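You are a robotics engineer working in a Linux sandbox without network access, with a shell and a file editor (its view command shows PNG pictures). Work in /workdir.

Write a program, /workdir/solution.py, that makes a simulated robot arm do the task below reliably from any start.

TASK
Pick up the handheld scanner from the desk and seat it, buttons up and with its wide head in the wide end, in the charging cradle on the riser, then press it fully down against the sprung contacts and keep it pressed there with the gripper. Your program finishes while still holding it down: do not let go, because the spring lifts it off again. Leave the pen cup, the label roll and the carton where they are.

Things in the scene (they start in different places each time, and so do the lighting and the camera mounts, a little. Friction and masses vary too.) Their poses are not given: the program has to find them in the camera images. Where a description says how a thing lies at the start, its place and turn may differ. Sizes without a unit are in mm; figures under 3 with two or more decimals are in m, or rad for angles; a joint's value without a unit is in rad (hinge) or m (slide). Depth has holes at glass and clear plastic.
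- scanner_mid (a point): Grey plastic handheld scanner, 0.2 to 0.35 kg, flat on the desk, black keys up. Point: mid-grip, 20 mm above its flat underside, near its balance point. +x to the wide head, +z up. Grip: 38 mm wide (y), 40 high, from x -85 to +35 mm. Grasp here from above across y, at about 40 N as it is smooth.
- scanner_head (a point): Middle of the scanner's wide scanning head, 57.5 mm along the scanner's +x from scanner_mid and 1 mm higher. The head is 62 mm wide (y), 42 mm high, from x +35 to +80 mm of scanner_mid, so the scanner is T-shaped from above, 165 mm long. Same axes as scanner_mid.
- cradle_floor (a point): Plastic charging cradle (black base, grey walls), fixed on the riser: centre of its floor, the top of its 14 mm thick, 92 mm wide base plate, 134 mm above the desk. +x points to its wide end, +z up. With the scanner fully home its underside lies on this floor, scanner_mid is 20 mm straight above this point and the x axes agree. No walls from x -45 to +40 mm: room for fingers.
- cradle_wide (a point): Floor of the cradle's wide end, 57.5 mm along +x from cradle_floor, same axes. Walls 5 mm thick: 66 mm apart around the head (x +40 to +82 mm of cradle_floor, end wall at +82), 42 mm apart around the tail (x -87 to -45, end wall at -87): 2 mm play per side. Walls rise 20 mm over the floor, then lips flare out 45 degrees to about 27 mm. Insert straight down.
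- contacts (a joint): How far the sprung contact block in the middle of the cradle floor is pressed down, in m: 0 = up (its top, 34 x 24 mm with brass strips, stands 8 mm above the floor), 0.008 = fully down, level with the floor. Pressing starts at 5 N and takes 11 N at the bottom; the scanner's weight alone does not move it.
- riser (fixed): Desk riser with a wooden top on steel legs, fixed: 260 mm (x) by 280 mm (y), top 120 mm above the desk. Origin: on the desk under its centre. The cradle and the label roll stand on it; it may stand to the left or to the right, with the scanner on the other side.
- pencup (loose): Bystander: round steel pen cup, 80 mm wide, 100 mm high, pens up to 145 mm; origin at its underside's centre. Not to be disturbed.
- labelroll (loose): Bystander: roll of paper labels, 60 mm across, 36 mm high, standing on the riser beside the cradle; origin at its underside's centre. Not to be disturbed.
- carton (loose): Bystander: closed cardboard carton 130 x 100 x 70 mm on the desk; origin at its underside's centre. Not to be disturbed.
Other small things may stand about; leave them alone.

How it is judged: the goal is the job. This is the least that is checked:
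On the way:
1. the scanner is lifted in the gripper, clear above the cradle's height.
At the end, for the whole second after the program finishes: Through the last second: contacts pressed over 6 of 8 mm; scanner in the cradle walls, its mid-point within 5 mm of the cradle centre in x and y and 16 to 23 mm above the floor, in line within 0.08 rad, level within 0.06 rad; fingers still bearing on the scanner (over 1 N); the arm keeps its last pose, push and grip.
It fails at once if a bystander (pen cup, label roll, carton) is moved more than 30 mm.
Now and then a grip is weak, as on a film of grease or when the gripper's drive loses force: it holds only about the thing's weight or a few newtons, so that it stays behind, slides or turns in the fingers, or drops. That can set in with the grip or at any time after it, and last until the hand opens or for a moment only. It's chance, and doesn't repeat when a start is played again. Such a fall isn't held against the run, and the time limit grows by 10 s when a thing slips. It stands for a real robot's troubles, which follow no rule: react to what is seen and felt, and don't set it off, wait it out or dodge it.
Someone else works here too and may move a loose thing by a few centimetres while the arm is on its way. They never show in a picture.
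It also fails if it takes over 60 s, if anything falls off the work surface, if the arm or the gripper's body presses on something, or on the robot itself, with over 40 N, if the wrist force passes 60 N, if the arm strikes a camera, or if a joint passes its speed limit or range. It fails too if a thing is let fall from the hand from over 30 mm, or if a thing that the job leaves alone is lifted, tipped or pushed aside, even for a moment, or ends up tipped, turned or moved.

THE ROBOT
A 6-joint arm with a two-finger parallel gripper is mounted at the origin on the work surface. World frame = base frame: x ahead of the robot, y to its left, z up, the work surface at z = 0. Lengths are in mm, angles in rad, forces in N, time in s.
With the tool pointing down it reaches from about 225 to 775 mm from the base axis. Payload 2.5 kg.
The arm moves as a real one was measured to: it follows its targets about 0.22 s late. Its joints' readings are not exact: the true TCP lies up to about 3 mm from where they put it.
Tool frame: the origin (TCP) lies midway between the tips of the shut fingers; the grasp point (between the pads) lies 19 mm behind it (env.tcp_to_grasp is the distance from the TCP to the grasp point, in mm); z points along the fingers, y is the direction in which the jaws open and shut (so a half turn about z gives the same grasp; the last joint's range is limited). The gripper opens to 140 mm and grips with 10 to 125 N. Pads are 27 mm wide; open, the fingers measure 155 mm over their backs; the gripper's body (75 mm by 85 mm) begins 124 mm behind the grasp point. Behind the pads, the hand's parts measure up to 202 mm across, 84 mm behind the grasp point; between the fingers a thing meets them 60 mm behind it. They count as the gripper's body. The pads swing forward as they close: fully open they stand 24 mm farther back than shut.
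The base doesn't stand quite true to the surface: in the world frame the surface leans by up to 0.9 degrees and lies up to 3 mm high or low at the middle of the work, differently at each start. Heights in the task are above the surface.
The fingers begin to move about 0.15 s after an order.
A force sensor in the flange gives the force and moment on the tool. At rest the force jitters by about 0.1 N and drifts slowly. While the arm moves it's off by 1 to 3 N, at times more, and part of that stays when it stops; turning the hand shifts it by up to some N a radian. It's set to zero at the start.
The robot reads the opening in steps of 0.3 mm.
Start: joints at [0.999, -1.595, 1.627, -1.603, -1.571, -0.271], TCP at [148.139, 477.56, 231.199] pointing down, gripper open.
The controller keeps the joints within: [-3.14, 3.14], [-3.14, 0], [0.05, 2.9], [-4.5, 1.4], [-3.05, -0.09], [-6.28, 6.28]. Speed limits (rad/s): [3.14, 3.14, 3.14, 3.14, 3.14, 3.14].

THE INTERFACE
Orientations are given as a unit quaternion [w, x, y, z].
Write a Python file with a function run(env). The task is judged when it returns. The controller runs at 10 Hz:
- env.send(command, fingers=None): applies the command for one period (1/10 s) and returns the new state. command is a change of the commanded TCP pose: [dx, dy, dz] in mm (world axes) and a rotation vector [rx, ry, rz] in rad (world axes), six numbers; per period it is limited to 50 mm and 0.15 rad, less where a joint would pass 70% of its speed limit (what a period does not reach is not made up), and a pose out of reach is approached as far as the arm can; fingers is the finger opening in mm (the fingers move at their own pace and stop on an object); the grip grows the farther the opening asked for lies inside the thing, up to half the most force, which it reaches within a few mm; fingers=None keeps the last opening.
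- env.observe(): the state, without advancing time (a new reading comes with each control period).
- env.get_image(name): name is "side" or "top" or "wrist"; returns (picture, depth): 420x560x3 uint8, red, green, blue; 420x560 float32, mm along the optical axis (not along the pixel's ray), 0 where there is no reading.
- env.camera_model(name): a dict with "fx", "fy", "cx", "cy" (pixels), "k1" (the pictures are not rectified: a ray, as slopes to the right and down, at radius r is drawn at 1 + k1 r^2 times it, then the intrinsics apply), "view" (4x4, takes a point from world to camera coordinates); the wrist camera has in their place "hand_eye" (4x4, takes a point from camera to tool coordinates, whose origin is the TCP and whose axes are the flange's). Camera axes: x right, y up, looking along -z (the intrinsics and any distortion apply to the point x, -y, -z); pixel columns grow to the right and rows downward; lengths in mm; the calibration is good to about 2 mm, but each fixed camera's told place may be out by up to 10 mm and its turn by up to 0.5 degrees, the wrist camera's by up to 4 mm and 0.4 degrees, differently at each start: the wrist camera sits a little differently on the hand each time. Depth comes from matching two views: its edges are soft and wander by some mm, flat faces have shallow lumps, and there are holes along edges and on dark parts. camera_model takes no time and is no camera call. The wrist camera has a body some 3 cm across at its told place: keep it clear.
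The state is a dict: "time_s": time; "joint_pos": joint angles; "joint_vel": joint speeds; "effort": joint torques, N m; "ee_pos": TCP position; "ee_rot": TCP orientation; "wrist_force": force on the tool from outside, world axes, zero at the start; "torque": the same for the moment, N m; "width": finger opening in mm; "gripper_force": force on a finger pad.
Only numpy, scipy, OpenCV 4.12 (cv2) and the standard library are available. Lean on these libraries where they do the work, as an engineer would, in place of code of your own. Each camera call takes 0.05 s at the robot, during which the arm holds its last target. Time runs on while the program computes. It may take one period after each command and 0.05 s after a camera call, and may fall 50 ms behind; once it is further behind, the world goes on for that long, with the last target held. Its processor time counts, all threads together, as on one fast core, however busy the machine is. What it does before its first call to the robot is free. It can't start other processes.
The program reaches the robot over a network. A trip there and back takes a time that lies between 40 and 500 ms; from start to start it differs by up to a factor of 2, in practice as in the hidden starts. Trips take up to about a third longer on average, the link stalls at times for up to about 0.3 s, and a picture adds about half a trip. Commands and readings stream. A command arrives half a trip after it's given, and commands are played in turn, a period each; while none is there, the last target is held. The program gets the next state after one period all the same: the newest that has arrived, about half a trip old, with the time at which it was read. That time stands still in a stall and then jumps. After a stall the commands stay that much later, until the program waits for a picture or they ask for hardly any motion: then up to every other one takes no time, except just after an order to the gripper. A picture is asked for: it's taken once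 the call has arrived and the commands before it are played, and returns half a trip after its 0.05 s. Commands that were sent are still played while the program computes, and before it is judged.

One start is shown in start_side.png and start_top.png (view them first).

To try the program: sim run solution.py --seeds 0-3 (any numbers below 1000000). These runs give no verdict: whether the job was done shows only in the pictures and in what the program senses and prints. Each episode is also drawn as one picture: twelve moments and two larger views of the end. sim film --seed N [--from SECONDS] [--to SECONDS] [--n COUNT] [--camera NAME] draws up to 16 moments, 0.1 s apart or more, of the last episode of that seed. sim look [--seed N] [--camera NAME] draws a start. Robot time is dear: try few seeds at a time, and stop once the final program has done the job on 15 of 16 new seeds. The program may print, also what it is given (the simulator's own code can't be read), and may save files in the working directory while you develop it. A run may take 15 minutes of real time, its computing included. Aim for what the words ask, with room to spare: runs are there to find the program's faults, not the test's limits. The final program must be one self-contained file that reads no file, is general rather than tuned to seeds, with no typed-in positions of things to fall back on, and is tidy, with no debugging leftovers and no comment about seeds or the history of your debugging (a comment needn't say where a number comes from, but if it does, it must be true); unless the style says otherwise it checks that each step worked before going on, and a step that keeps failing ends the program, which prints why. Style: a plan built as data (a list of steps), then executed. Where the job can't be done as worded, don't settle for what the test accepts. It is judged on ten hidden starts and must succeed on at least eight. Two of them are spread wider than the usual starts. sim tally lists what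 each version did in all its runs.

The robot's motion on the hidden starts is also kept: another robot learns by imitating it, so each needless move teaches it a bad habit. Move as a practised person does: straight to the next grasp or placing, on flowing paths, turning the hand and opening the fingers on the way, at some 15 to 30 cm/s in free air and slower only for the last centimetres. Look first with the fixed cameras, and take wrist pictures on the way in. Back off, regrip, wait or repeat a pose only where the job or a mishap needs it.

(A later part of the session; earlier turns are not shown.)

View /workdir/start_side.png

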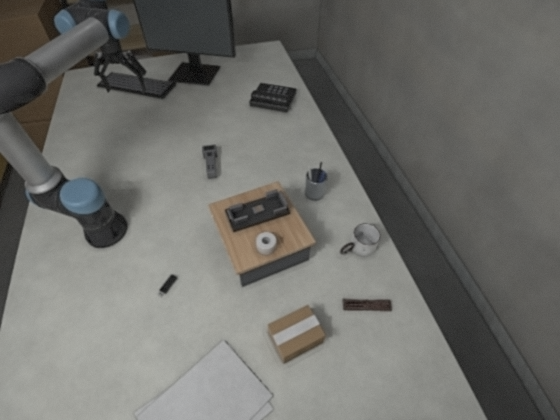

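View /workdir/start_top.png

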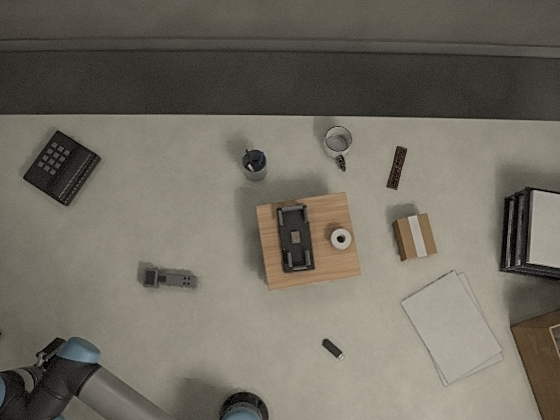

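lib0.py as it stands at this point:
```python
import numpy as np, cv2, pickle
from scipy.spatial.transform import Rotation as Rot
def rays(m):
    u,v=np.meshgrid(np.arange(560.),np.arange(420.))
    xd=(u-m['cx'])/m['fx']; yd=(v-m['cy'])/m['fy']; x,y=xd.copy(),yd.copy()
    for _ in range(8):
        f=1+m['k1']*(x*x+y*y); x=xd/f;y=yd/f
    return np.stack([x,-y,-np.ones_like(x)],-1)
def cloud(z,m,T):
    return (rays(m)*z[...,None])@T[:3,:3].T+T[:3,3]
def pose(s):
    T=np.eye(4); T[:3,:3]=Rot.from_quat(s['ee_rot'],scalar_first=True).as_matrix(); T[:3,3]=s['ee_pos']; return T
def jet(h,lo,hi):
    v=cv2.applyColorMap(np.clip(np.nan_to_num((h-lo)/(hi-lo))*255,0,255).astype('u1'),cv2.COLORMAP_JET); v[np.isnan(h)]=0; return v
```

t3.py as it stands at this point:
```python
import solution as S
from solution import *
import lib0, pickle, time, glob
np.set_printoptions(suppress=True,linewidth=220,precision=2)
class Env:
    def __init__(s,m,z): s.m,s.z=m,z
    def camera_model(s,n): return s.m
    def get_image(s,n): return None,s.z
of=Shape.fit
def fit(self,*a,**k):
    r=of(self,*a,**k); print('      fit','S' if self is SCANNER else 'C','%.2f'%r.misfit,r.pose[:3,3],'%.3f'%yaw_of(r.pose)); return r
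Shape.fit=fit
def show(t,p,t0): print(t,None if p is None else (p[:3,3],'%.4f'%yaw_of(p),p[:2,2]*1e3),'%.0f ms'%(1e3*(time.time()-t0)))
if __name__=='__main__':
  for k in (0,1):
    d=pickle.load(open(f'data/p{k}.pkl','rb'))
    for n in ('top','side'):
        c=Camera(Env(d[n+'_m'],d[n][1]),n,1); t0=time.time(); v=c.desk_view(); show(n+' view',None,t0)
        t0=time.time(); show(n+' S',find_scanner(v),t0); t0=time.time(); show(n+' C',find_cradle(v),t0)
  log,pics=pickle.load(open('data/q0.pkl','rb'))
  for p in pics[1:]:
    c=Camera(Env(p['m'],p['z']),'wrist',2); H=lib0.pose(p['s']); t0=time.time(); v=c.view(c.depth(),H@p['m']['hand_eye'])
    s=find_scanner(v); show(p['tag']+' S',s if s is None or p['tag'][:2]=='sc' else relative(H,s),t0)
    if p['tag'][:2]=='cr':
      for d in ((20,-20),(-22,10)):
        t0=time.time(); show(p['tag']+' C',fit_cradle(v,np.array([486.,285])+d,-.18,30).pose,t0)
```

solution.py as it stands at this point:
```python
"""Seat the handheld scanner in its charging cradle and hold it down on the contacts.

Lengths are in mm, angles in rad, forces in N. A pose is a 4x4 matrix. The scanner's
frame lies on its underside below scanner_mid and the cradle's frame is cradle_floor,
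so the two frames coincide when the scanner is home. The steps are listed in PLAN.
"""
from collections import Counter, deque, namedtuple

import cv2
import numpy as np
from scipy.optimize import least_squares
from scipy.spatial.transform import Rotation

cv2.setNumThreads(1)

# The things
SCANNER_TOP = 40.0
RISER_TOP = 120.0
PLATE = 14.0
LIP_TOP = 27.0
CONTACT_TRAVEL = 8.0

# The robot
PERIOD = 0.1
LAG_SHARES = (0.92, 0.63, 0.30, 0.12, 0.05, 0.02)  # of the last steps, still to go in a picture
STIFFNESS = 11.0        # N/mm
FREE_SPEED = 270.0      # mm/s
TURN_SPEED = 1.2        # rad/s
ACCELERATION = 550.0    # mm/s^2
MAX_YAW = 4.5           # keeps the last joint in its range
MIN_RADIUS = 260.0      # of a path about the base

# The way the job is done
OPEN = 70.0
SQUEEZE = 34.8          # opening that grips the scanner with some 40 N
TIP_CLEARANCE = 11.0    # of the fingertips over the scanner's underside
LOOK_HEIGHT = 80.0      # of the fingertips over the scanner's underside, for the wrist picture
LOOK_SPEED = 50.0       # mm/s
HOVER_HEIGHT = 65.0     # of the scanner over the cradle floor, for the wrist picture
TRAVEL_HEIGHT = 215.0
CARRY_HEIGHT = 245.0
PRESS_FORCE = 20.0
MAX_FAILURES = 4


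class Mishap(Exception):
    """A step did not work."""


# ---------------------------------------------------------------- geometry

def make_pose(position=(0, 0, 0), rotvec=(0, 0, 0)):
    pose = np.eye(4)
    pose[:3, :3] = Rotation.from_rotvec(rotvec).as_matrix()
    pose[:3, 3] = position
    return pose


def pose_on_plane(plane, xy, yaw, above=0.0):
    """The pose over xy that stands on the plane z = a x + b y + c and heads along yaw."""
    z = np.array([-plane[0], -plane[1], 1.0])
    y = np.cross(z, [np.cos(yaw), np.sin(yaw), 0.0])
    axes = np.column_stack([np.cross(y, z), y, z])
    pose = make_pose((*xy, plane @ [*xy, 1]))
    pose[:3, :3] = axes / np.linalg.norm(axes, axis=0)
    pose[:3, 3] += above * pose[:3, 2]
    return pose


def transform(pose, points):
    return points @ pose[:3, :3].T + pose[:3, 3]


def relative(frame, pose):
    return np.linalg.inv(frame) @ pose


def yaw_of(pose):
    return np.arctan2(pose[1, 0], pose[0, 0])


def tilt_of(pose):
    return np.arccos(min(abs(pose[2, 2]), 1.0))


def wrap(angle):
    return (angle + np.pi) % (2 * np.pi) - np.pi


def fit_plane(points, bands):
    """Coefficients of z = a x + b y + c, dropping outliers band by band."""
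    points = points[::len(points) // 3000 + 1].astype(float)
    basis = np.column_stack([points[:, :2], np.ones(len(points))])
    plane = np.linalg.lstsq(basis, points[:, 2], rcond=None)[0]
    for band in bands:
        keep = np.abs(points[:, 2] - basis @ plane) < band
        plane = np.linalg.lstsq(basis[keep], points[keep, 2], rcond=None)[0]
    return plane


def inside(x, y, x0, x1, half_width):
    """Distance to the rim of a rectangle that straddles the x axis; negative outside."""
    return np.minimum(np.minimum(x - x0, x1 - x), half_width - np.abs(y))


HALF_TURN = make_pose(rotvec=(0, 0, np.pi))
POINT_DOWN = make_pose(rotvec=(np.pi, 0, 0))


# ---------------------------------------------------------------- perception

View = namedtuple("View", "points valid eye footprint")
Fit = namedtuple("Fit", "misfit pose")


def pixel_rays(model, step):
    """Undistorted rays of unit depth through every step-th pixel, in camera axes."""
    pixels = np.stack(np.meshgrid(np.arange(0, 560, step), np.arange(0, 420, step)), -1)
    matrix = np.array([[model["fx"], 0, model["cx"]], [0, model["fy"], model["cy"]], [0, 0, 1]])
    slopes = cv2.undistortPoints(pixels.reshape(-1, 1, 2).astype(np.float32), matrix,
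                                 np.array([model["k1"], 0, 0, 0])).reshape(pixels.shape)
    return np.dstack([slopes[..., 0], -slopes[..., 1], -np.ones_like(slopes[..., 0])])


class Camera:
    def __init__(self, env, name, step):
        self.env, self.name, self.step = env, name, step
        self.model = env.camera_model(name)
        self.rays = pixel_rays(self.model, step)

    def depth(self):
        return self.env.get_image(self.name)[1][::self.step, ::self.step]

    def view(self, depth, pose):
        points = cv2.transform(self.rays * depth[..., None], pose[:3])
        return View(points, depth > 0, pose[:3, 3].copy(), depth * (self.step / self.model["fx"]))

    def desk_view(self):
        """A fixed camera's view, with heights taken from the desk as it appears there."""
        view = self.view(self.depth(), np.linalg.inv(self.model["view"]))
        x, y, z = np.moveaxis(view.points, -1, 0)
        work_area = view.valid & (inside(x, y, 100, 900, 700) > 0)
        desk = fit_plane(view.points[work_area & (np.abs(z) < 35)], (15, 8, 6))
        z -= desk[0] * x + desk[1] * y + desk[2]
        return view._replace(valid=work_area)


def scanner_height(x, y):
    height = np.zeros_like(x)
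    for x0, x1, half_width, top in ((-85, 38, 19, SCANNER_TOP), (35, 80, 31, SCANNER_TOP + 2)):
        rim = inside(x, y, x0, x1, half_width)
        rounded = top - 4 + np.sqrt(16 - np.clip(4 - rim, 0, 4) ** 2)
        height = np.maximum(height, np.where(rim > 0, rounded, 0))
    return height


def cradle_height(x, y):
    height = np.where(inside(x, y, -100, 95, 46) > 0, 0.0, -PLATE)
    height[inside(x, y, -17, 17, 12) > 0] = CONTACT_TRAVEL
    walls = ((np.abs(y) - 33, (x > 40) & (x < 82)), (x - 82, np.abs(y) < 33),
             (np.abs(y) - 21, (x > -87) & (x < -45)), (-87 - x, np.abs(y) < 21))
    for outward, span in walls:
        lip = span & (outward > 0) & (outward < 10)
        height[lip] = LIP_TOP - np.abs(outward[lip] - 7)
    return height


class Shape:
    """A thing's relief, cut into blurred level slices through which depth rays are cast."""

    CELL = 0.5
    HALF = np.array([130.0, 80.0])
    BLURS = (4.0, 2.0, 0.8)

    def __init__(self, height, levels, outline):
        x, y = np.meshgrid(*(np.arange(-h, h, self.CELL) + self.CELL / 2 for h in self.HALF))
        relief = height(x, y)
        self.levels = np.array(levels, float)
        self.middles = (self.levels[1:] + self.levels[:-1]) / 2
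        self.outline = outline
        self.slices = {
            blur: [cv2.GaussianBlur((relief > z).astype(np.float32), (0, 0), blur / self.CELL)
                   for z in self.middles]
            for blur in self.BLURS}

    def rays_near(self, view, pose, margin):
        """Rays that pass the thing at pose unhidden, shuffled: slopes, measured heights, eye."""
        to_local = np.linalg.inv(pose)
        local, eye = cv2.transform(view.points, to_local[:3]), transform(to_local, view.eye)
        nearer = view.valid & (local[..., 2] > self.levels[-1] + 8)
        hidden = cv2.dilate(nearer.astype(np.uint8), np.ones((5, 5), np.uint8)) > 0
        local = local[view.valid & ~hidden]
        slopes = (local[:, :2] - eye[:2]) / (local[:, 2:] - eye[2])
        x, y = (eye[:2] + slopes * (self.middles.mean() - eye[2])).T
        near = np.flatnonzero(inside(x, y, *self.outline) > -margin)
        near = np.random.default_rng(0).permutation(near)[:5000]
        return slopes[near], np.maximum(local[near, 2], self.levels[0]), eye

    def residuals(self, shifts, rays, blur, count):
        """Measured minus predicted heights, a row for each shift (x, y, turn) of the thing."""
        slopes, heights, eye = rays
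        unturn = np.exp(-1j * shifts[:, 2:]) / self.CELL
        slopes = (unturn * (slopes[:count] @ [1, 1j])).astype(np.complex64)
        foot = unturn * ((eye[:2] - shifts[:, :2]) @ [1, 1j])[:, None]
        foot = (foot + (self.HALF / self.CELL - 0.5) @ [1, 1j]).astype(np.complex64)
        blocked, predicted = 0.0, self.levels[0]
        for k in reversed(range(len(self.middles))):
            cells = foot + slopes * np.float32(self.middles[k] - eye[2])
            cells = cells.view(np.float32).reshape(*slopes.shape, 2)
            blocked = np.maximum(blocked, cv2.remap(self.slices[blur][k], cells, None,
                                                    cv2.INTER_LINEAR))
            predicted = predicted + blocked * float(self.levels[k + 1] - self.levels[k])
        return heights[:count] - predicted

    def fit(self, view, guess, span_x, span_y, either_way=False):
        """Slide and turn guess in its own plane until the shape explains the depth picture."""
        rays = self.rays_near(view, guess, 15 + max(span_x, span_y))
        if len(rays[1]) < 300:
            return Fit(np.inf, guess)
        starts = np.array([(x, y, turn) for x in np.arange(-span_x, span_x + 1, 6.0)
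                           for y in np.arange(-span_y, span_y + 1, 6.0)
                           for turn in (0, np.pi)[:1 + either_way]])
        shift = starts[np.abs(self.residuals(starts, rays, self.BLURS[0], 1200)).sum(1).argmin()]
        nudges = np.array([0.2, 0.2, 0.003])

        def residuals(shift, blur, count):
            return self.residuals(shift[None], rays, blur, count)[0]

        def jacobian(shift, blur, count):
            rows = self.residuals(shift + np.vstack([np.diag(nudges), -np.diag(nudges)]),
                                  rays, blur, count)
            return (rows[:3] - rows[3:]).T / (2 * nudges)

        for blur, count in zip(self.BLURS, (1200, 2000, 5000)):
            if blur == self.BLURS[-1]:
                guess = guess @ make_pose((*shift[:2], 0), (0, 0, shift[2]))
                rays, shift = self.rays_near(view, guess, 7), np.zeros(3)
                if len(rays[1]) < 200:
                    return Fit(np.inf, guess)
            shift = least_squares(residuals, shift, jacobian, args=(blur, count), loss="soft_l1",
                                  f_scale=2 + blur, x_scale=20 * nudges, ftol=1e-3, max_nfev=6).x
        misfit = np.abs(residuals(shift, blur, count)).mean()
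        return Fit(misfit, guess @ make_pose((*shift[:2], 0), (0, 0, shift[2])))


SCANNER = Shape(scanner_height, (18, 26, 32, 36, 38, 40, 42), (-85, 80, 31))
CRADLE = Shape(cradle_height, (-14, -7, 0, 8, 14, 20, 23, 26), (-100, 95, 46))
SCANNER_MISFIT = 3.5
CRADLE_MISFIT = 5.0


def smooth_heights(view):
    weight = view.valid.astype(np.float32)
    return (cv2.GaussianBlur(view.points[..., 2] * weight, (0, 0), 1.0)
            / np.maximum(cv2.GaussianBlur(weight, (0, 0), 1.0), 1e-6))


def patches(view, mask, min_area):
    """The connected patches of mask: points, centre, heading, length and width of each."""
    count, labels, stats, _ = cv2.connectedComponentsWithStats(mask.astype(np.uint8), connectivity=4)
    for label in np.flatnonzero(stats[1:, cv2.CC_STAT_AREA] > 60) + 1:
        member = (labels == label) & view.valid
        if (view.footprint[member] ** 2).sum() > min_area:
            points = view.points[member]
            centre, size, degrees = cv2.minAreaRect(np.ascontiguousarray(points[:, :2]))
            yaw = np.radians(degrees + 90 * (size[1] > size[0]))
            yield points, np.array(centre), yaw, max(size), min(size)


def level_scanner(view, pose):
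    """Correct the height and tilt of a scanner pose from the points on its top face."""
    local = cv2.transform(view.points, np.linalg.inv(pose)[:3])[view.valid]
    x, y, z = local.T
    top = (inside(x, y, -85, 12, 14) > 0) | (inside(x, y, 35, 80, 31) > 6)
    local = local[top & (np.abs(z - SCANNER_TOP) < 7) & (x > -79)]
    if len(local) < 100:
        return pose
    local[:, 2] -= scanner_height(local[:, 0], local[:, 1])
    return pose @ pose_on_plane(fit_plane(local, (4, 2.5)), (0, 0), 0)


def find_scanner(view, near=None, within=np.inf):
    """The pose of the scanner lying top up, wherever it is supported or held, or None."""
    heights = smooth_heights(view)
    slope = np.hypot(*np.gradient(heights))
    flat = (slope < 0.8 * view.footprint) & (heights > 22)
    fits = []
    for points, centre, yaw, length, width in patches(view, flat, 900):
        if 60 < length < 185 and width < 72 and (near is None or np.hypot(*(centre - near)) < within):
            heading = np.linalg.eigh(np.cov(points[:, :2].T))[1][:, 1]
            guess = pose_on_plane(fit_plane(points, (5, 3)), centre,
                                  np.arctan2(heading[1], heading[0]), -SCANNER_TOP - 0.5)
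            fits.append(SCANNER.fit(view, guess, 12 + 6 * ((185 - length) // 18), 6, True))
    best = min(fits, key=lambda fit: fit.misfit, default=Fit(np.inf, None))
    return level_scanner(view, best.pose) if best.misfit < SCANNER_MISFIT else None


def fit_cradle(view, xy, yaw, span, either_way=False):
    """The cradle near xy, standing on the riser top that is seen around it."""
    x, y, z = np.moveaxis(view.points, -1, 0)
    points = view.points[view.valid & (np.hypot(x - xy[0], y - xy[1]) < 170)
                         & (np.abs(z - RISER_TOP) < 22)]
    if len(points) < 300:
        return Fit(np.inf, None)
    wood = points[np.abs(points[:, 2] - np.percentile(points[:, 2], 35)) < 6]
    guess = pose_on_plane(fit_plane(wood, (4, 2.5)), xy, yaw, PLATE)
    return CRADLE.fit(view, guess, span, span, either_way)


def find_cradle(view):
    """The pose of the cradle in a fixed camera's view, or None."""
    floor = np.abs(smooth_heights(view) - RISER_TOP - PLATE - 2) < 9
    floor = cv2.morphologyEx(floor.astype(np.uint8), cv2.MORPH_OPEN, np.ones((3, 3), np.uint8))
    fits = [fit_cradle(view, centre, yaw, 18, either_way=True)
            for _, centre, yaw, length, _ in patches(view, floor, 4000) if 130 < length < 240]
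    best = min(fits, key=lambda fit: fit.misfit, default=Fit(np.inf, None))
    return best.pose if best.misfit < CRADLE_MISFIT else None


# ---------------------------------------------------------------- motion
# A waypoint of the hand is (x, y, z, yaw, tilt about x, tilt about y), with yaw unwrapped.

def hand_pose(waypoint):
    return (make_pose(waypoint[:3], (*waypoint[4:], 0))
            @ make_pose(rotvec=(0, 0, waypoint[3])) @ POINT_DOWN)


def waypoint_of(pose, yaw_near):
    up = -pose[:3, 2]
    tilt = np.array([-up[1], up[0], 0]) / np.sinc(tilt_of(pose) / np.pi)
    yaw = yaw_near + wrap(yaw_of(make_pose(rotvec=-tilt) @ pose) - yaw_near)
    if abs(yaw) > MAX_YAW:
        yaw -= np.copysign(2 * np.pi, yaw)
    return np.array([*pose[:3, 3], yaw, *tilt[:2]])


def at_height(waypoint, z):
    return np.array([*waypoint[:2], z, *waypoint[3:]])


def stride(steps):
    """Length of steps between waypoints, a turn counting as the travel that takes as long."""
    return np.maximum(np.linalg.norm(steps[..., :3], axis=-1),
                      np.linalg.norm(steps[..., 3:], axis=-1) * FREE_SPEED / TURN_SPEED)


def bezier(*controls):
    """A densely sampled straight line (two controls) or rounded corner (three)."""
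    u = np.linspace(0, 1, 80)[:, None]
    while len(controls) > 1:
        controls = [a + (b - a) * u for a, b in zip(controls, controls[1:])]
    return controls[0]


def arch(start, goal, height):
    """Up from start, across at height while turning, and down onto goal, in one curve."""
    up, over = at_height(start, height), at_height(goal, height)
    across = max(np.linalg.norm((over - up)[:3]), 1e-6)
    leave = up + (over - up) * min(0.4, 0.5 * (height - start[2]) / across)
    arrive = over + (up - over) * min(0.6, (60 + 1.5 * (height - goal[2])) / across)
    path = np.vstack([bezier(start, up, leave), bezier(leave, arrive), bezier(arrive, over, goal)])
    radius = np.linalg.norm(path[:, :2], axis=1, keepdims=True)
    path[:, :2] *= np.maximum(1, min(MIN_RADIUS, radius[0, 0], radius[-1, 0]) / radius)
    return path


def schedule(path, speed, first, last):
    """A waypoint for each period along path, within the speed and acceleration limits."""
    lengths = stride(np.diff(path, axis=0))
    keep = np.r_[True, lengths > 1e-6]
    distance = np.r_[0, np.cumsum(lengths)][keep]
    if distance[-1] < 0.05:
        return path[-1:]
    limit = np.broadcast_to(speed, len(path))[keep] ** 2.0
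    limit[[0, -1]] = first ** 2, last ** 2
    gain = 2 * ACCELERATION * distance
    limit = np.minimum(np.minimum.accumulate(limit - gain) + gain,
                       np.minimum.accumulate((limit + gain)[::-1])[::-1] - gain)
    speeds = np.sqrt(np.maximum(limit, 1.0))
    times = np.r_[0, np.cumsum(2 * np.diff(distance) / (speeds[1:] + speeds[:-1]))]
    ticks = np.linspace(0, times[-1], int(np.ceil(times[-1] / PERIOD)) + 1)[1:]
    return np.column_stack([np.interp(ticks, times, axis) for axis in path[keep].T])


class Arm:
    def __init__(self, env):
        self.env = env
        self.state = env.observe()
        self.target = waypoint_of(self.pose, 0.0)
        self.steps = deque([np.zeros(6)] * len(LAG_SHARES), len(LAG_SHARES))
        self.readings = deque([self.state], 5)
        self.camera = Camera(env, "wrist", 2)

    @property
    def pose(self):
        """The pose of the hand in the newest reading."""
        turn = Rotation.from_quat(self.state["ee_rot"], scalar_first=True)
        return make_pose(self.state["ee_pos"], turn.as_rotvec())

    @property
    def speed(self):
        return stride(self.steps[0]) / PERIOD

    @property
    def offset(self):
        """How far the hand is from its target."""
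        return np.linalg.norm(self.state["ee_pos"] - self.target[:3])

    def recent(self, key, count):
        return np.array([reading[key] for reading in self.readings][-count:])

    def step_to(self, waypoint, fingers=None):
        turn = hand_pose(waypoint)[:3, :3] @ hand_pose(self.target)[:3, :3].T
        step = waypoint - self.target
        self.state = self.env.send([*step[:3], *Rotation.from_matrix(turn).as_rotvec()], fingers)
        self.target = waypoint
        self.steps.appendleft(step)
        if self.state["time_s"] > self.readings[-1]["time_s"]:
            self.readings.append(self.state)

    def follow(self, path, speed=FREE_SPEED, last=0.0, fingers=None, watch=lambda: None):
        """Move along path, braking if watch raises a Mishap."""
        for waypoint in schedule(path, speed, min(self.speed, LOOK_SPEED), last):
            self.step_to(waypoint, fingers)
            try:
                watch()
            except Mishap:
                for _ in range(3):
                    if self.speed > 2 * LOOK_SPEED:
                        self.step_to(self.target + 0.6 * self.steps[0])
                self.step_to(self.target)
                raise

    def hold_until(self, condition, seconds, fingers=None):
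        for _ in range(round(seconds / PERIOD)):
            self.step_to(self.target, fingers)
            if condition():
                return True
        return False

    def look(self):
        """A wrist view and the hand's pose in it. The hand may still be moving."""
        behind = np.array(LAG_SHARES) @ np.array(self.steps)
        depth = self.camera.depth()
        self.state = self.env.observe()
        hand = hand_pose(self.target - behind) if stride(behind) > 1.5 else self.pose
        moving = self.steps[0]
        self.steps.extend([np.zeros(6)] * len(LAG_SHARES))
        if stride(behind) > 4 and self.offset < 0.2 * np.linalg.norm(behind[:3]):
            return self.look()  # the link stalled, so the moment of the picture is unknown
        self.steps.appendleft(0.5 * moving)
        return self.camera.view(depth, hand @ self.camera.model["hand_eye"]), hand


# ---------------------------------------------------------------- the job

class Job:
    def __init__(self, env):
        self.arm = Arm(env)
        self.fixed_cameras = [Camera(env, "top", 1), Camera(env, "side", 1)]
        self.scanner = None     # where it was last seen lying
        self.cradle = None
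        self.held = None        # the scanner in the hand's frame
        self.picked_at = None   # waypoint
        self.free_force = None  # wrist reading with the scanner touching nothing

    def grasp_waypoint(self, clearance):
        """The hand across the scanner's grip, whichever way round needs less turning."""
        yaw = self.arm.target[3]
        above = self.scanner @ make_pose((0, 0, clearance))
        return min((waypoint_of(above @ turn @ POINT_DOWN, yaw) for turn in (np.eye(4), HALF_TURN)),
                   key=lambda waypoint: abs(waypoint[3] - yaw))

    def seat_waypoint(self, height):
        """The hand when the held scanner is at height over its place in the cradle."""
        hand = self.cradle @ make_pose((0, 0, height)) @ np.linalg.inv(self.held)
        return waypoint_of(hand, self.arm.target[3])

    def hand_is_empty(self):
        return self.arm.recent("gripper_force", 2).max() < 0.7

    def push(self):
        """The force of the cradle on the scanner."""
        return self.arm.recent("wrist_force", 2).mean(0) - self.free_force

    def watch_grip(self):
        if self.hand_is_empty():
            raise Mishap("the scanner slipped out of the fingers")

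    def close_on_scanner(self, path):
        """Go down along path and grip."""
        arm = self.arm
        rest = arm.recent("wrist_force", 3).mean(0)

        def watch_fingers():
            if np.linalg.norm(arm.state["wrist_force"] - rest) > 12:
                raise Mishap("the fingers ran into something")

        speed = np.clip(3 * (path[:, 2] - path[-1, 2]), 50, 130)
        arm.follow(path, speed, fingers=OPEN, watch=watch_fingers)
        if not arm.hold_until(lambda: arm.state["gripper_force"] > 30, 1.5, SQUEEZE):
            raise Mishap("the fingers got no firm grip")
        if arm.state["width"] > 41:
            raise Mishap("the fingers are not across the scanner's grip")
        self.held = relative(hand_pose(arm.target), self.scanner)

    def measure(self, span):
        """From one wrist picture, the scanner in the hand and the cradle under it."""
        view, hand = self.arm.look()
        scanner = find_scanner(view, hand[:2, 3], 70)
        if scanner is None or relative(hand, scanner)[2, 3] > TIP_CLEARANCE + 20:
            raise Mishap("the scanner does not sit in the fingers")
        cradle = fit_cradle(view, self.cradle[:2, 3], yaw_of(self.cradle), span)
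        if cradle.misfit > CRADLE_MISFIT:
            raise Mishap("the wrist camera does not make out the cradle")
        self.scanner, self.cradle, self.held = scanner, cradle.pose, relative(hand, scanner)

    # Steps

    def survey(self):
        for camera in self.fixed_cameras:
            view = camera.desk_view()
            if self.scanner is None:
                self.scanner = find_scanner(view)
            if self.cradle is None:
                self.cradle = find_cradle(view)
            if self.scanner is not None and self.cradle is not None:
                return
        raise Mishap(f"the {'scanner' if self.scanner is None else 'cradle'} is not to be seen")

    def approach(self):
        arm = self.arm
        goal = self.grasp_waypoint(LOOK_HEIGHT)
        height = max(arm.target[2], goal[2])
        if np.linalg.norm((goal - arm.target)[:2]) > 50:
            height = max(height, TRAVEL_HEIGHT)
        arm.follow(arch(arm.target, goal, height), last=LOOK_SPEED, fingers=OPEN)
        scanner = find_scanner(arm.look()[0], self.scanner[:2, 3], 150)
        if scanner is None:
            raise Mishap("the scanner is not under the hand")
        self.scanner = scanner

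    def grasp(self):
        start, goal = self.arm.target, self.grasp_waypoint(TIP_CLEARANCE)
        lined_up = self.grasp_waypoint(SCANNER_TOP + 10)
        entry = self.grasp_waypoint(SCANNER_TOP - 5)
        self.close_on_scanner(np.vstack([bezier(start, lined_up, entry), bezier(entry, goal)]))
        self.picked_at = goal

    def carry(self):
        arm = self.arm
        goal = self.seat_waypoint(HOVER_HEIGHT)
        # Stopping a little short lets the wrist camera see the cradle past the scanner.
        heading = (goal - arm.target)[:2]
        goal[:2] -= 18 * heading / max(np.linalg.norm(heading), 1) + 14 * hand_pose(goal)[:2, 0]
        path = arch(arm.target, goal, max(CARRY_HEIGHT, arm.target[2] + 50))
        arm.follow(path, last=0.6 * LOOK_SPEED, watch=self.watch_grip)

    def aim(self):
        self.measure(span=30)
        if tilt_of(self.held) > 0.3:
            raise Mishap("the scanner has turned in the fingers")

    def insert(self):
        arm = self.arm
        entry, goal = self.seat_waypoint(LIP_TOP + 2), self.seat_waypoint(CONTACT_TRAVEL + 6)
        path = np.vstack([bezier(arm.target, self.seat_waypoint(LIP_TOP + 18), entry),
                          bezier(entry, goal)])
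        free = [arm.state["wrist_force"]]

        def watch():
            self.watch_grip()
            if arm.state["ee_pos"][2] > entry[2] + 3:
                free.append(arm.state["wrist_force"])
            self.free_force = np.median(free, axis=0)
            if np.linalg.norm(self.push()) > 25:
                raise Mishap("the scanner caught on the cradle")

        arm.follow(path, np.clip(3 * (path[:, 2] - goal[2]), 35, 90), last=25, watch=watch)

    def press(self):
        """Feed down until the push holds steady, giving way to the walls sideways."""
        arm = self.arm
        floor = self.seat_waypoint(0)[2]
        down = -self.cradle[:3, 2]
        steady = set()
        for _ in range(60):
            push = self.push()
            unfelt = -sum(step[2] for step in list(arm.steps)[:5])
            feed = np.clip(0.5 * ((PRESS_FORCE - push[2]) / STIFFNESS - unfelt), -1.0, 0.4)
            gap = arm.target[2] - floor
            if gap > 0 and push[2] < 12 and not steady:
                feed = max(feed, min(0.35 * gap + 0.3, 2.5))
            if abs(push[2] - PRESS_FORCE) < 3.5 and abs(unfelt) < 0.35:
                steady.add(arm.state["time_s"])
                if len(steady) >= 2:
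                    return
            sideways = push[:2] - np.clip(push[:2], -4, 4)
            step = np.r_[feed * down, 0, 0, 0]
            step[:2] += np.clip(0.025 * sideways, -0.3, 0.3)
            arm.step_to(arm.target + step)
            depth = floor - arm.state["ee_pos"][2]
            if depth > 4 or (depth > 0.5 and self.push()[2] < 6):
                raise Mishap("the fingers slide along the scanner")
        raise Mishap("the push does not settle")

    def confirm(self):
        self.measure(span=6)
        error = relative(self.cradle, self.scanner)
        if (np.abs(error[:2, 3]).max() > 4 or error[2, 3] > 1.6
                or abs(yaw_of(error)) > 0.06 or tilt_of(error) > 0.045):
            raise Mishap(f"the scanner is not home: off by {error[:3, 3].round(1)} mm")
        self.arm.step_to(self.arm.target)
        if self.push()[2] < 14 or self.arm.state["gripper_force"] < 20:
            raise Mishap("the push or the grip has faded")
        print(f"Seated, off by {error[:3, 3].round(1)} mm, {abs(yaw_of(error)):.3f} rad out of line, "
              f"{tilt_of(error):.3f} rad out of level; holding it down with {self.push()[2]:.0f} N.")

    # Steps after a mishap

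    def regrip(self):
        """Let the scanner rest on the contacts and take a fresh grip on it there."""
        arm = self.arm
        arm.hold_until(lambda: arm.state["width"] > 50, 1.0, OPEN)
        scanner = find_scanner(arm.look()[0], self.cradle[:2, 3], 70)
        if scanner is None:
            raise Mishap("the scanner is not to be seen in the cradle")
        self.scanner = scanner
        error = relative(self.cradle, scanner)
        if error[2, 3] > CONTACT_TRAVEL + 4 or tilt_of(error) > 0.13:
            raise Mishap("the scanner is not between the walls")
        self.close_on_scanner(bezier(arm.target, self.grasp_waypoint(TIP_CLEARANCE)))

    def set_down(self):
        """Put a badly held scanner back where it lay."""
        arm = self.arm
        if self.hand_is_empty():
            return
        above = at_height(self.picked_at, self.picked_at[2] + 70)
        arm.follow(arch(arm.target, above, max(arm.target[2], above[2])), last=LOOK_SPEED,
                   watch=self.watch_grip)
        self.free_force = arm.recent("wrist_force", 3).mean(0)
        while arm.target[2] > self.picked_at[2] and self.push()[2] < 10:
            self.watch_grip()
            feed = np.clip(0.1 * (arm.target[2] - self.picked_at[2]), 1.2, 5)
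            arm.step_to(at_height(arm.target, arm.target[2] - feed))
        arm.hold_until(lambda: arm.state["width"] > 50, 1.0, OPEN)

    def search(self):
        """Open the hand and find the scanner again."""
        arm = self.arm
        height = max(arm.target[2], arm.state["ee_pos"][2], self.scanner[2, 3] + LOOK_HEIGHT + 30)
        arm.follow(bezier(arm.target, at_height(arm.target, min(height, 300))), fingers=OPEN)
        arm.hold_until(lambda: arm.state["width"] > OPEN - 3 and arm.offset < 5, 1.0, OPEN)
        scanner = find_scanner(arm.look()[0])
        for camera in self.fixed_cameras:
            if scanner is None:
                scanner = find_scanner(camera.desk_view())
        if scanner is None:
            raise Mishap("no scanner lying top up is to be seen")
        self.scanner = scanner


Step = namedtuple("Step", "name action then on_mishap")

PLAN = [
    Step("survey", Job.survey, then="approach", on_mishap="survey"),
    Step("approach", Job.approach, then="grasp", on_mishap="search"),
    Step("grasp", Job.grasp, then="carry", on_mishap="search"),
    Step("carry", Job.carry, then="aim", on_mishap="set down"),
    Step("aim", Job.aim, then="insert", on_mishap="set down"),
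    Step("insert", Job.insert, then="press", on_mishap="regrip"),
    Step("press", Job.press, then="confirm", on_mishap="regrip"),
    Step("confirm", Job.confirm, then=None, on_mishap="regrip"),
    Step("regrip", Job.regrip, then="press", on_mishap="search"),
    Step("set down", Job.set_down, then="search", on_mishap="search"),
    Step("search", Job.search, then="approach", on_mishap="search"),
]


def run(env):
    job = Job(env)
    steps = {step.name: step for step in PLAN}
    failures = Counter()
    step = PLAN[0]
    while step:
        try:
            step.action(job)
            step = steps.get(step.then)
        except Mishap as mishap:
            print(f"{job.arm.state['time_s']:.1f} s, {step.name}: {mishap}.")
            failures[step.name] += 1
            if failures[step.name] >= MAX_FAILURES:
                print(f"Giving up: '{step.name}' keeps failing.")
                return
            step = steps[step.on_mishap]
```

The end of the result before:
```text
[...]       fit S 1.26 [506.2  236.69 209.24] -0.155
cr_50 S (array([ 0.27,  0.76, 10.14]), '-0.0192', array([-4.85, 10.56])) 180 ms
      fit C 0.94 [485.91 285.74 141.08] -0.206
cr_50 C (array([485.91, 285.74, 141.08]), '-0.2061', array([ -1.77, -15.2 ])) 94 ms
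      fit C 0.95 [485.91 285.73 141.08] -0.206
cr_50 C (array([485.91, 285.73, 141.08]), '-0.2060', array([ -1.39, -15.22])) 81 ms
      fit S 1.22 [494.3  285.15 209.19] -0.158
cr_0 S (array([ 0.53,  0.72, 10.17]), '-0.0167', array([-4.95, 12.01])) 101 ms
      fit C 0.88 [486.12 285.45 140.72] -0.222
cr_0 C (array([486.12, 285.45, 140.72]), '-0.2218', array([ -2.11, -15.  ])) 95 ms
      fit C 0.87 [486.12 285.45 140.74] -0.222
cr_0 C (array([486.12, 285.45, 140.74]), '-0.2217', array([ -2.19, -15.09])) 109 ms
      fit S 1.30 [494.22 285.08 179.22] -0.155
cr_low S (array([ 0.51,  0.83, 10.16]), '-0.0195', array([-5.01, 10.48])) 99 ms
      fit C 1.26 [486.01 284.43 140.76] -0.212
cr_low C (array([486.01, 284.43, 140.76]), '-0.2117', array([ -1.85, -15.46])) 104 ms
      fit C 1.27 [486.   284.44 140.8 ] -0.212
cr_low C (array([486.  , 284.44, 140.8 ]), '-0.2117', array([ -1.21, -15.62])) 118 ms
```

```bash
cd /workdir; python3 - <<'E'
s=open('solution.py').read()
s=s.replace('''def scanner_height(x, y):
    height = np.zeros_like(x)
    for x0, x1, half_width, top in ((-85, 38, 19, SCANNER_TOP), (35, 80, 31, SCANNER_TOP + 2)):
        rim = inside(x, y, x0, x1, half_width)
        rounded = top - 4 + np.sqrt(16 - np.clip(4 - rim, 0, 4) ** 2)
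        height = np.maximum(height, np.where(rim > 0, rounded, 0))
    return height
''','''def scanner_rim(x, y):
    return np.maximum(inside(x, y, -85, 80, 19), inside(x, y, 35, 80, 31))


def scanner_height(x, y):
    rim = scanner_rim(x, y)
    rounding = 4 - np.sqrt(16 - np.clip(4 - rim, 0, 4) ** 2)
    return np.where(rim > 0, np.where(x > 35, HEAD_TOP, SCANNER_TOP) - rounding, 0)
''')
s=s.replace('''SCANNER_TOP = 40.0
''','''SCANNER_TOP = 40.0
HEAD_TOP = 42.6         # with its window
''')
s=s.replace('''def find_scanner(view, near=None, within=np.inf):''','''def outline_errors(view, pose):
    """Shares of a scanner's top that are seen, and of its outline that the picture contradicts."""
    to_local = np.linalg.inv(pose)
    local, eye = cv2.transform(view.points, to_local[:3])[view.valid], transform(to_local, view.eye)
    z = local[:, 2]
    x, y = (eye[:2] + (local[:, :2] - eye[:2]) * ((SCANNER_TOP - 3 - eye[2]) / (z - eye[2]))[:, None]).T
    rim = scanner_rim(x, y)
    face, ring = z[rim > 3], z[(rim < -6) & (rim > -16)]
    seen = np.abs(face - SCANNER_TOP - 1) < 9
    wrong = np.sum(face < SCANNER_TOP - 12) + np.sum(np.abs(ring - SCANNER_TOP - 1) < 6)
    return seen.sum() / max(len(face), 1), wrong / max(seen.sum(), 1)


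def find_scanner(view, near=None, within=np.inf):''')
open('solution.py','w').write(s)
t=open('t3.py').read()
t=t.replace("'%.3f'%yaw_of(r.pose)); return r","'%.3f'%yaw_of(r.pose), np.array(outline_errors(a[0],r.pose))*100 if self is SCANNER else ''); return r")
open('t3.py','w').write(t)
E
OMP_NUM_THREADS=1 python3 t3.py | grep -v " C"; OMP_NUM_THREADS=1 python3 -m cProfile -s tottime t3.py | grep -A22 tottime
```

```text
top view None 13 ms
      fit S 4.46 [740.3  591.18  29.09] 2.599 [93.93  6.46]
      fit S 3.51 [446.2  366.09   0.43] 0.193 [92.2   3.68]
top S None 156 ms
side view None 10 ms
      fit S 2.76 [456.9  346.53   0.95] 0.201 [98.18  0.46]
      fit S 3.96 [352.2  -94.    78.55] -2.771 [70.84  5.79]
side S (array([456.93, 346.55,   0.14]), '0.2009', array([-17.23,  26.04])) 98 ms
top view None 14 ms
      fit S 5.02 [760.55 573.91  29.4 ] 2.605 [93.03  6.07]
      fit S 3.12 [ 600.61 -124.41    0.47] -0.238 [95.45  1.77]
top S (array([ 600.62, -124.44,   -0.84]), '-0.2385', array([ 8.36, 18.76])) 197 ms
side view None 16 ms
      fit S 3.77 [748.72 572.37  30.34] 2.565 [94.44  9.8 ]
      fit S 2.11 [ 593.57 -122.87    0.83] -0.255 [97.71  1.82]
side S (array([ 593.59, -122.87,    0.22]), '-0.2566', array([ 4.17, 59.64])) 150 ms
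cr_empty S None 5 ms
      fit S 1.26 [ 598.47 -122.01  -12.07] -0.235 [100.   0.]
sc_moving S (array([ 598.47, -122.01,  -12.44]), '-0.2345', array([ -2.46, -11.93])) 47 ms
      fit S 1.01 [ 598.13 -122.11    3.19] -0.235 [100.   0.]
sc_130 S (array([ 598.13, -122.11,    3.36]), '-0.2345', array([ -3.98, -11.74])) 57 ms
      fit S 1.23 [ 590.71 -129.86    3.61] -0.231 [100.   0.]
sc_lat_moving S (array([ 590.72, -129.86,    3.24]), '-0.2309', array([ -1.68, -11.02])) 48 ms
      fit S 1.29 [ 598.34 -122.17    3.78] -0.234 [100.   0.]
sc_130b S (array([ 598.35, -122.17,    3.41]), '-0.2341', array([ -3.4 , -12.22])) 56 ms
      fit S 1.26 [ 597.96 -122.29    3.73] -0.232 [100.   0.]
sc_70 S (array([ 597.96, -122.29,    3.38]), '-0.2314', array([ -4.21, -14.17])) 71 ms
      fit S 1.30 [ 597.14 -123.89    3.3 ] -0.245 [100.     0.17]
gripped S (array([ 0.4 ,  1.01, 10.38]), '-0.0170', array([ 1.18, 14.23])) 65 ms
      fit S 1.27 [ 596.78 -123.66  209.17] -0.245 [100.     0.09]
      fit S 1.82 [478.01 132.37  85.84] -0.402 [97.12  0.11]
lifted S (array([ 0.4 ,  0.91, 10.4 ]), '-0.0165', array([ 0.3 , 10.22])) 107 ms
      fit S 3.85 [473.42 117.03  84.3 ] -0.138 [77.3  12.93]
      fit S 1.31 [518.57 188.23 209.23] -0.154 [100.     0.15]
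cr_100 S (array([ 0.44,  0.67, 10.4 ]), '-0.0211', array([ 0.45, 11.41])) 114 ms
      fit S 4.71 [487.61 315.82 100.96] -0.527 [62.12  8.23]
      fit S 1.36 [506.26 236.59 209.24] -0.157 [100.     0.22]
cr_50 S (array([ 0.35,  0.84, 10.36]), '-0.0181', array([0.92, 9.76])) 179 ms
      fit S 1.31 [494.23 285.15 209.19] -0.156 [100.     0.17]
cr_0 S (array([ 0.46,  0.73, 10.4 ]), '-0.0188', array([ 0.98, 11.38])) 107 ms
      fit S 1.29 [494.16 285.07 179.22] -0.156 [100.     0.22]
cr_low S (array([ 0.46,  0.85, 10.36]), '-0.0186', array([ 0.82, 10.89])) 128 ms
   ncalls  tottime  percall  cumtime  percall filename:lineno(function)
     6777    1.142    0.000    1.142    0.000 {remap}
     1059    0.442    0.000    1.612    0.002 solution.py:201(residuals)
       72    0.307    0.004    0.407    0.006 solution.py:188(rays_near)
       16    0.151    0.009    0.151    0.009 {undistortPoints}
       22    0.096    0.004    0.132    0.006 solution.py:284(outline_errors)
       79    0.092    0.001    0.092    0.001 {GaussianBlur}
      180    0.079    0.000    0.079    0.000 solution.py:102(inside)
    88/85    0.073    0.001    0.080    0.001 {built-in method _imp.create_dynamic}
      488    0.073    0.000    0.073    0.000 {built-in method marshal.loads}
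      124    0.060    0.000    0.060    0.000 {transform}
       81    0.060    0.001    0.092    0.001 solution.py:260(patches)
       14    0.050    0.004    1.252    0.089 solution.py:313(fit_cradle)
      373    0.043    0.000    0.080    0.000 _decomp_svd.py:16(svd)
     4326    0.029    0.000    0.029    0.000 {method 'astype' of 'numpy.ndarray' objects}
       14    0.027    0.002    0.059    0.004 solution.py:272(level_scanner)
      488    0.027    0.000    0.101    0.000 <frozen importlib._bootstrap_external>:779(_compile_bytecode)
    88/56    0.027    0.000    0.303    0.005 {built-in method _imp.exec_dynamic}
      108    0.026    0.000    1.048    0.010 trf.py:415(trf_no_bounds)
        4    0.026    0.006    0.058    0.015 solution.py:139(desk_view)
      987    0.024    0.000    0.024    0.000 least_squares.py:195(soft_l1)
     4607    0.022    0.000    0.022    0.000 {method 'reduce' of 'numpy.ufunc' objects}
       16    0.020    0.001    0.027    0.002 solution.py:135(view)
```

```bash
cd /workdir; python3 - <<'E'
import re
s=open('solution.py').read()
a=s.index('def level_scanner'); b=s.index('def fit_cradle')
s=s[:a]+'''def level_scanner(view, pose):
    """Correct a scanner pose's height and tilt from its top face; None if little of it shows."""
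    local = cv2.transform(view.points, np.linalg.inv(pose)[:3])
    level = view.valid & (np.abs(local[..., 2] - SCANNER_TOP) < 7)
    local, areas = local[level], view.footprint[level] ** 2
    x, y = local[:, 0], local[:, 1]
    rim = scanner_rim(x, y)
    if areas[rim > 0].sum() < 2800:
        return None
    local[:, 2] -= scanner_height(x, y)
    beside_keys = (x < 12) | (x > 41)
    return pose @ pose_on_plane(fit_plane(local[(rim > 5) & beside_keys], (4, 2.5)), (0, 0), 0)


def find_scanner(view, plausible):
    """The scanner lying or held top up where plausible(position) allows, or None."""
    heights = smooth_heights(view)
    flat = (np.hypot(*np.gradient(heights)) < 0.8 * view.footprint) & (heights > 22)
    fits = []
    for points, centre, _, length, width in patches(view, flat, 900):
        if 60 < length < 185 and width < 72:
            x, y = np.linalg.eigh(np.cov(points[:, :2].T))[1][:, 1]
            guess = pose_on_plane(fit_plane(points, (5, 3)), centre, np.arctan2(y, x), -SCANNER_TOP)
            if np.hypot(*centre) < REACH and plausible(guess[:3, 3]):
                fits.append(SCANNER.fit(view, guess, 6 * ((220 - length) // 15), 0, either_way=True))
    for fit in sorted(fits, key=lambda fit: fit.misfit):
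        if fit.misfit < misfit_limit(view) and (pose := level_scanner(view, fit.pose)) is not None:
            return pose
    return None


'''+s[b:]
s=s.replace('''SCANNER_MISFIT = 3.5
CRADLE_MISFIT = 5.0

''','''

def misfit_limit(view):
    """The mean height error that a true match stays under; far views are noisier."""
    return 2.2 + np.median(view.footprint[view.valid][::50])


def near(position, radius):
    return lambda other: np.linalg.norm(other - position) < radius

''')
s=s.replace("best.misfit < CRADLE_MISFIT","best.misfit < misfit_limit(view)").replace("cradle.misfit > CRADLE_MISFIT","cradle.misfit > misfit_limit(view)")
s=s.replace('''        near = np.flatnonzero(inside(x, y, *self.outline) > -margin)
        near = np.random.default_rng(0).permutation(near)[:5000]
        return slopes[near], np.maximum(local[near, 2], self.levels[0]), eye''','''        passing = np.flatnonzero(inside(x, y, *self.outline) > -margin)
        passing = np.random.default_rng(0).permutation(passing)[:4000]
        return slopes[passing], np.maximum(local[passing, 2], self.levels[0]), eye''')
s=s.replace('''            rows = self.residuals(shift + np.vstack([np.diag(nudges), -np.diag(nudges)]),
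                                  rays, blur, count)
            return (rows[:3] - rows[3:]).T / (2 * nudges)''','''            rows = self.residuals(shift + np.vstack([np.zeros(3), np.diag(nudges)]), rays, blur, count)
            return (rows[1:] - rows[0]).T / nudges''')
s=s.replace("(1200, 2000, 5000)","(1000, 1500, 4000)").replace("self.BLURS[0], 1200)","self.BLURS[0], 700)")
s=s.replace("MIN_RADIUS = 260.0      # of a path about the base","MIN_RADIUS = 260.0      # of a path about the base\nREACH = 820.0")
s=s.replace("find_scanner(view, hand[:2, 3], 70)","find_scanner(view, near(hand[:3, 3], 80))")
s=s.replace("self.scanner = find_scanner(view)","self.scanner = find_scanner(view, lambda position: abs(position[2]) < 12)")
s=s.replace("find_scanner(arm.look()[0], self.scanner[:2, 3], 150)","find_scanner(arm.look()[0], near(self.scanner[:3, 3], 130))")
s=s.replace("find_scanner(arm.look()[0], self.cradle[:2, 3], 70)","find_scanner(arm.look()[0], near(self.cradle[:3, 3], 80))")
s=s.replace('''        scanner = find_scanner(arm.look()[0])
''','''        around = near(arm.target[:3], 500)
        scanner = find_scanner(arm.look()[0], around)
''').replace("find_scanner(camera.desk_view())","find_scanner(camera.desk_view(), around)")
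open('solution.py','w').write(s)
t=open('t3.py').read()
t=t.replace(", np.array(outline_errors(a[0],r.pose))*100 if self is SCANNER else ''",",'lim %.1f'%misfit_limit(a[0])").replace("find_scanner(v)","find_scanner(v,lambda p:True)")
open('t3.py','w').write(t)
E
OMP_NUM_THREADS=1 python3 t3.py
cat > devtail.py <<'E'

_run = run
def run(env):
    import pickle, time
    log=[];pics=[];ev=[];cur=['']
    class W:
        def observe(s): return env.observe()
        def camera_model(s,n): return env.camera_model(n)
        def send(s,c,f=None):
            r=env.send(c,f); log.append((cur[0],np.array(c),f,r)); return r
        def get_image(s,n):
            c,z=env.get_image(n); pics.append(dict(tag=cur[0],n=n,c=c,z=z,m=env.camera_model(n),s=env.observe(),i=len(log))); return c,z
    ov=Camera.view
    def view(self,d,p): pics[-1]['T']=p.copy(); return ov(self,d,p)
    Camera.view=view
    of=Shape.fit
    def fit(self,*a,**k):
        r=of(self,*a,**k); ev.append((cur[0],'S' if self is SCANNER else 'C',r)); return r
    Shape.fit=fit
    def wrapstep(st):
        def f(job):
            cur[0]=st.name; n=len(ev)
            try: st.action(job)
            finally:
                fm=lambda p:'-' if p is None else '(%.1f %.1f %.1f y%.3f t%.3f)'%(*p[:3,3],yaw_of(p),tilt_of(p))
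                if len(ev)>n: print('  %5.1f %-8s'%(job.arm.state['time_s'],st.name),' '.join('%s%.1f'%(e[1],e[2].misfit) for e in ev[n:]),'S',fm(job.scanner),'C',fm(job.cradle),'H',fm(job.held))
        return st._replace(action=f)
    PLAN[:]=[wrapstep(s) for s in PLAN]
    try: _run(W())
    finally:
        for _ in range(10): cur[0]='after'; W().send([0]*6)
        k='%08d'%(int(pics[0]['z'].sum())%10**8); print('  log',k,'after: Fz %.1f -> %.1f'%(log[-10][3]['wrist_force'][2],log[-1][3]['wrist_force'][2]))
        pickle.dump((log,pics),open('/workdir/data/d%s.pkl'%k,'wb'))
E
cat > dev.sh <<'E'
cat solution.py devtail.py > dev.py; sim run dev.py --seeds $1
E
cat > pl.py <<'E'
from lib0 import *
import sys
np.set_printoptions(suppress=True,linewidth=200)
log,pics=pickle.load(open('data/d%s.pkl'%sys.argv[1],'rb'))
t0,t1=(float(sys.argv[2]),float(sys.argv[3])) if len(sys.argv)>2 else (0,99)
tg=pics[0]['s']['ee_pos'].copy(); pi={p['i']:p['n'] for p in pics}
for i,(n,c,f,s) in enumerate(log):
    tg=tg+c[:3]
    if t0<=s['time_s']<=t1:
        if i in pi: print('PIC',pi[i])
        print('%-8s %.2f'%(n,s['time_s']),'v%4.0f w%5.2f'%(10*np.linalg.norm(c[:3]),c[5]*10),tg.round(1),f,s['ee_pos'].round(1),s['wrist_force'].round(1),s['torque'].round(2),'%.1f %.1f'%(s['width'],s['gripper_force']))
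E
```

```text
top view None 14 ms
      fit S 3.61 [445.91 365.93   0.92] 0.194 lim 5.4
top S (array([445.94, 365.96,  -0.05]), '0.1950', array([ -1.81, -36.64])) 82 ms
      fit C 3.96 [ 392.94 -131.8   133.34] 0.229 lim 5.4
top C (array([ 392.94, -131.8 ,  133.34]), '0.2287', array([ 2.13, -0.9 ])) 101 ms
side view None 12 ms
      fit S 2.94 [456.91 346.31   1.44] 0.199 lim 5.3
      fit S 4.01 [352.48 -94.63  79.06] -2.773 lim 5.3
side S (array([456.94, 346.34,   0.15]), '0.1985', array([-14.91,  21.19])) 116 ms
      fit C 2.36 [ 403.45 -148.71  133.36] 0.238 lim 5.3
side C (array([ 403.45, -148.71,  133.36]), '0.2376', array([-2.37,  0.18])) 92 ms
top view None 10 ms
      fit S 3.24 [ 600.5  -124.39    0.97] -0.239 lim 5.4
top S (array([ 600.52, -124.42,   -0.66]), '-0.2392', array([ 9.73, 13.52])) 64 ms
      fit C 4.00 [494.84 284.95 134.4 ] -0.220 lim 5.4
top C (array([494.84, 284.95, 134.4 ]), '-0.2202', array([-0.03, -2.53])) 103 ms
side view None 13 ms
      fit S 2.21 [ 593.53 -122.94    1.33] -0.256 lim 5.3
side S (array([ 593.57, -122.94,    0.19]), '-0.2574', array([ 3.77, 55.88])) 72 ms
      fit C 3.13 [482.45 284.35 134.36] -0.197 lim 5.3
side C (array([482.45, 284.35, 134.36]), '-0.1967', array([ 2.22, -1.04])) 81 ms
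cr_empty S None 6 ms
      fit C 1.10 [485.96 285.61 140.71] -0.212 lim 3.8
cr_empty C (array([485.96, 285.61, 140.71]), '-0.2116', array([ -2.  , -15.44])) 106 ms
      fit C 1.12 [486.   285.54 140.73] -0.212 lim 3.8
cr_empty C (array([486.  , 285.54, 140.73]), '-0.2118', array([ -1.86, -15.48])) 90 ms
      fit S 1.39 [ 598.65 -122.12  -11.57] -0.237 lim 3.9
sc_moving S (array([ 598.67, -122.11,  -12.47]), '-0.2370', array([ -1.75, -13.3 ])) 57 ms
      fit S 1.08 [ 598.36 -121.99    3.7 ] -0.233 lim 3.7
sc_130 S (array([ 598.37, -121.99,    3.33]), '-0.2329', array([-2.28, -8.59])) 71 ms
      fit S 1.44 [ 590.92 -129.82    4.12] -0.231 lim 3.8
sc_lat_moving S (array([ 590.94, -129.81,    3.22]), '-0.2308', array([ -0.47, -10.66])) 55 ms
      fit S 1.49 [ 598.35 -122.29    4.28] -0.237 lim 3.7
sc_130b S (array([ 598.37, -122.28,    3.38]), '-0.2371', array([ -2.82, -13.64])) 56 ms
      fit S 1.45 [ 598.02 -122.3     4.24] -0.232 lim 3.5
sc_70 S (array([ 598.04, -122.29,    3.35]), '-0.2317', array([ -3.74, -15.55])) 55 ms
      fit S 1.33 [ 597.13 -123.76    3.8 ] -0.243 lim 3.2
gripped S (array([ 0.35,  0.87, 10.41]), '-0.0193', array([ 1.91, 10.9 ])) 69 ms
      fit S 1.29 [ 596.81 -123.43  209.67] -0.243 lim 4.1
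      fit S 2.04 [478.37 132.15  86.34] -0.400 lim 4.1
lifted S (array([ 0.37,  0.67, 10.43]), '-0.0193', array([1.27, 8.02])) 114 ms
      fit S 4.45 [475.39 121.91  84.88] -0.221 lim 3.7
      fit S 1.40 [518.52 188.24 209.73] -0.156 lim 3.7
cr_100 S (array([ 0.39,  0.67, 10.4 ]), '-0.0190', array([ 1.64, 12.68])) 129 ms
      fit C 0.93 [485.13 285.9  141.36] -0.211 lim 3.7
cr_100 C (array([485.13, 285.9 , 141.36]), '-0.2107', array([ -1.7 , -14.89])) 75 ms
      fit C 0.95 [485.13 285.92 141.36] -0.211 lim 3.7
cr_100 C (array([485.13, 285.92, 141.36]), '-0.2113', array([ -1.99, -14.51])) 66 ms
      fit S 5.57 [518.34 296.56 101.31] 2.861 lim 3.7
      fit S 1.42 [506.29 236.6  209.74] -0.151 lim 3.7
cr_50 S (array([ 0.38,  0.83, 10.38]), '-0.0233', array([ 1.78, 11.19])) 136 ms
      fit C 0.94 [485.9  285.72 141.08] -0.206 lim 3.7
cr_50 C (array([485.9 , 285.72, 141.08]), '-0.2060', array([ -1.77, -15.2 ])) 70 ms
      fit C 0.95 [485.91 285.71 141.08] -0.206 lim 3.7
cr_50 C (array([485.91, 285.71, 141.08]), '-0.2057', array([ -1.39, -15.22])) 69 ms
      fit S 1.35 [494.1  285.11 209.69] -0.156 lim 3.7
cr_0 S (array([ 0.35,  0.78, 10.44]), '-0.0187', array([ 1.6 , 10.76])) 67 ms
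      fit C 0.88 [486.11 285.43 140.72] -0.221 lim 3.7
cr_0 C (array([486.11, 285.43, 140.72]), '-0.2214', array([ -2.11, -15.  ])) 72 ms
      fit C 0.87 [486.11 285.45 140.74] -0.222 lim 3.7
cr_0 C (array([486.11, 285.45, 140.74]), '-0.2219', array([ -2.19, -15.09])) 49 ms
      fit S 1.39 [494.19 285.15 179.72] -0.155 lim 3.5
cr_low S (array([ 0.47,  0.76, 10.39]), '-0.0199', array([ 1.71, 10.8 ])) 70 ms
      fit C 1.26 [485.98 284.43 140.76] -0.212 lim 3.5
cr_low C (array([485.98, 284.43, 140.76]), '-0.2118', array([ -1.85, -15.46])) 77 ms
      fit C 1.26 [485.99 284.42 140.8 ] -0.212 lim 3.5
cr_low C (array([485.99, 284.42, 140.8 ]), '-0.2118', array([ -1.21, -15.62])) 67 ms
```

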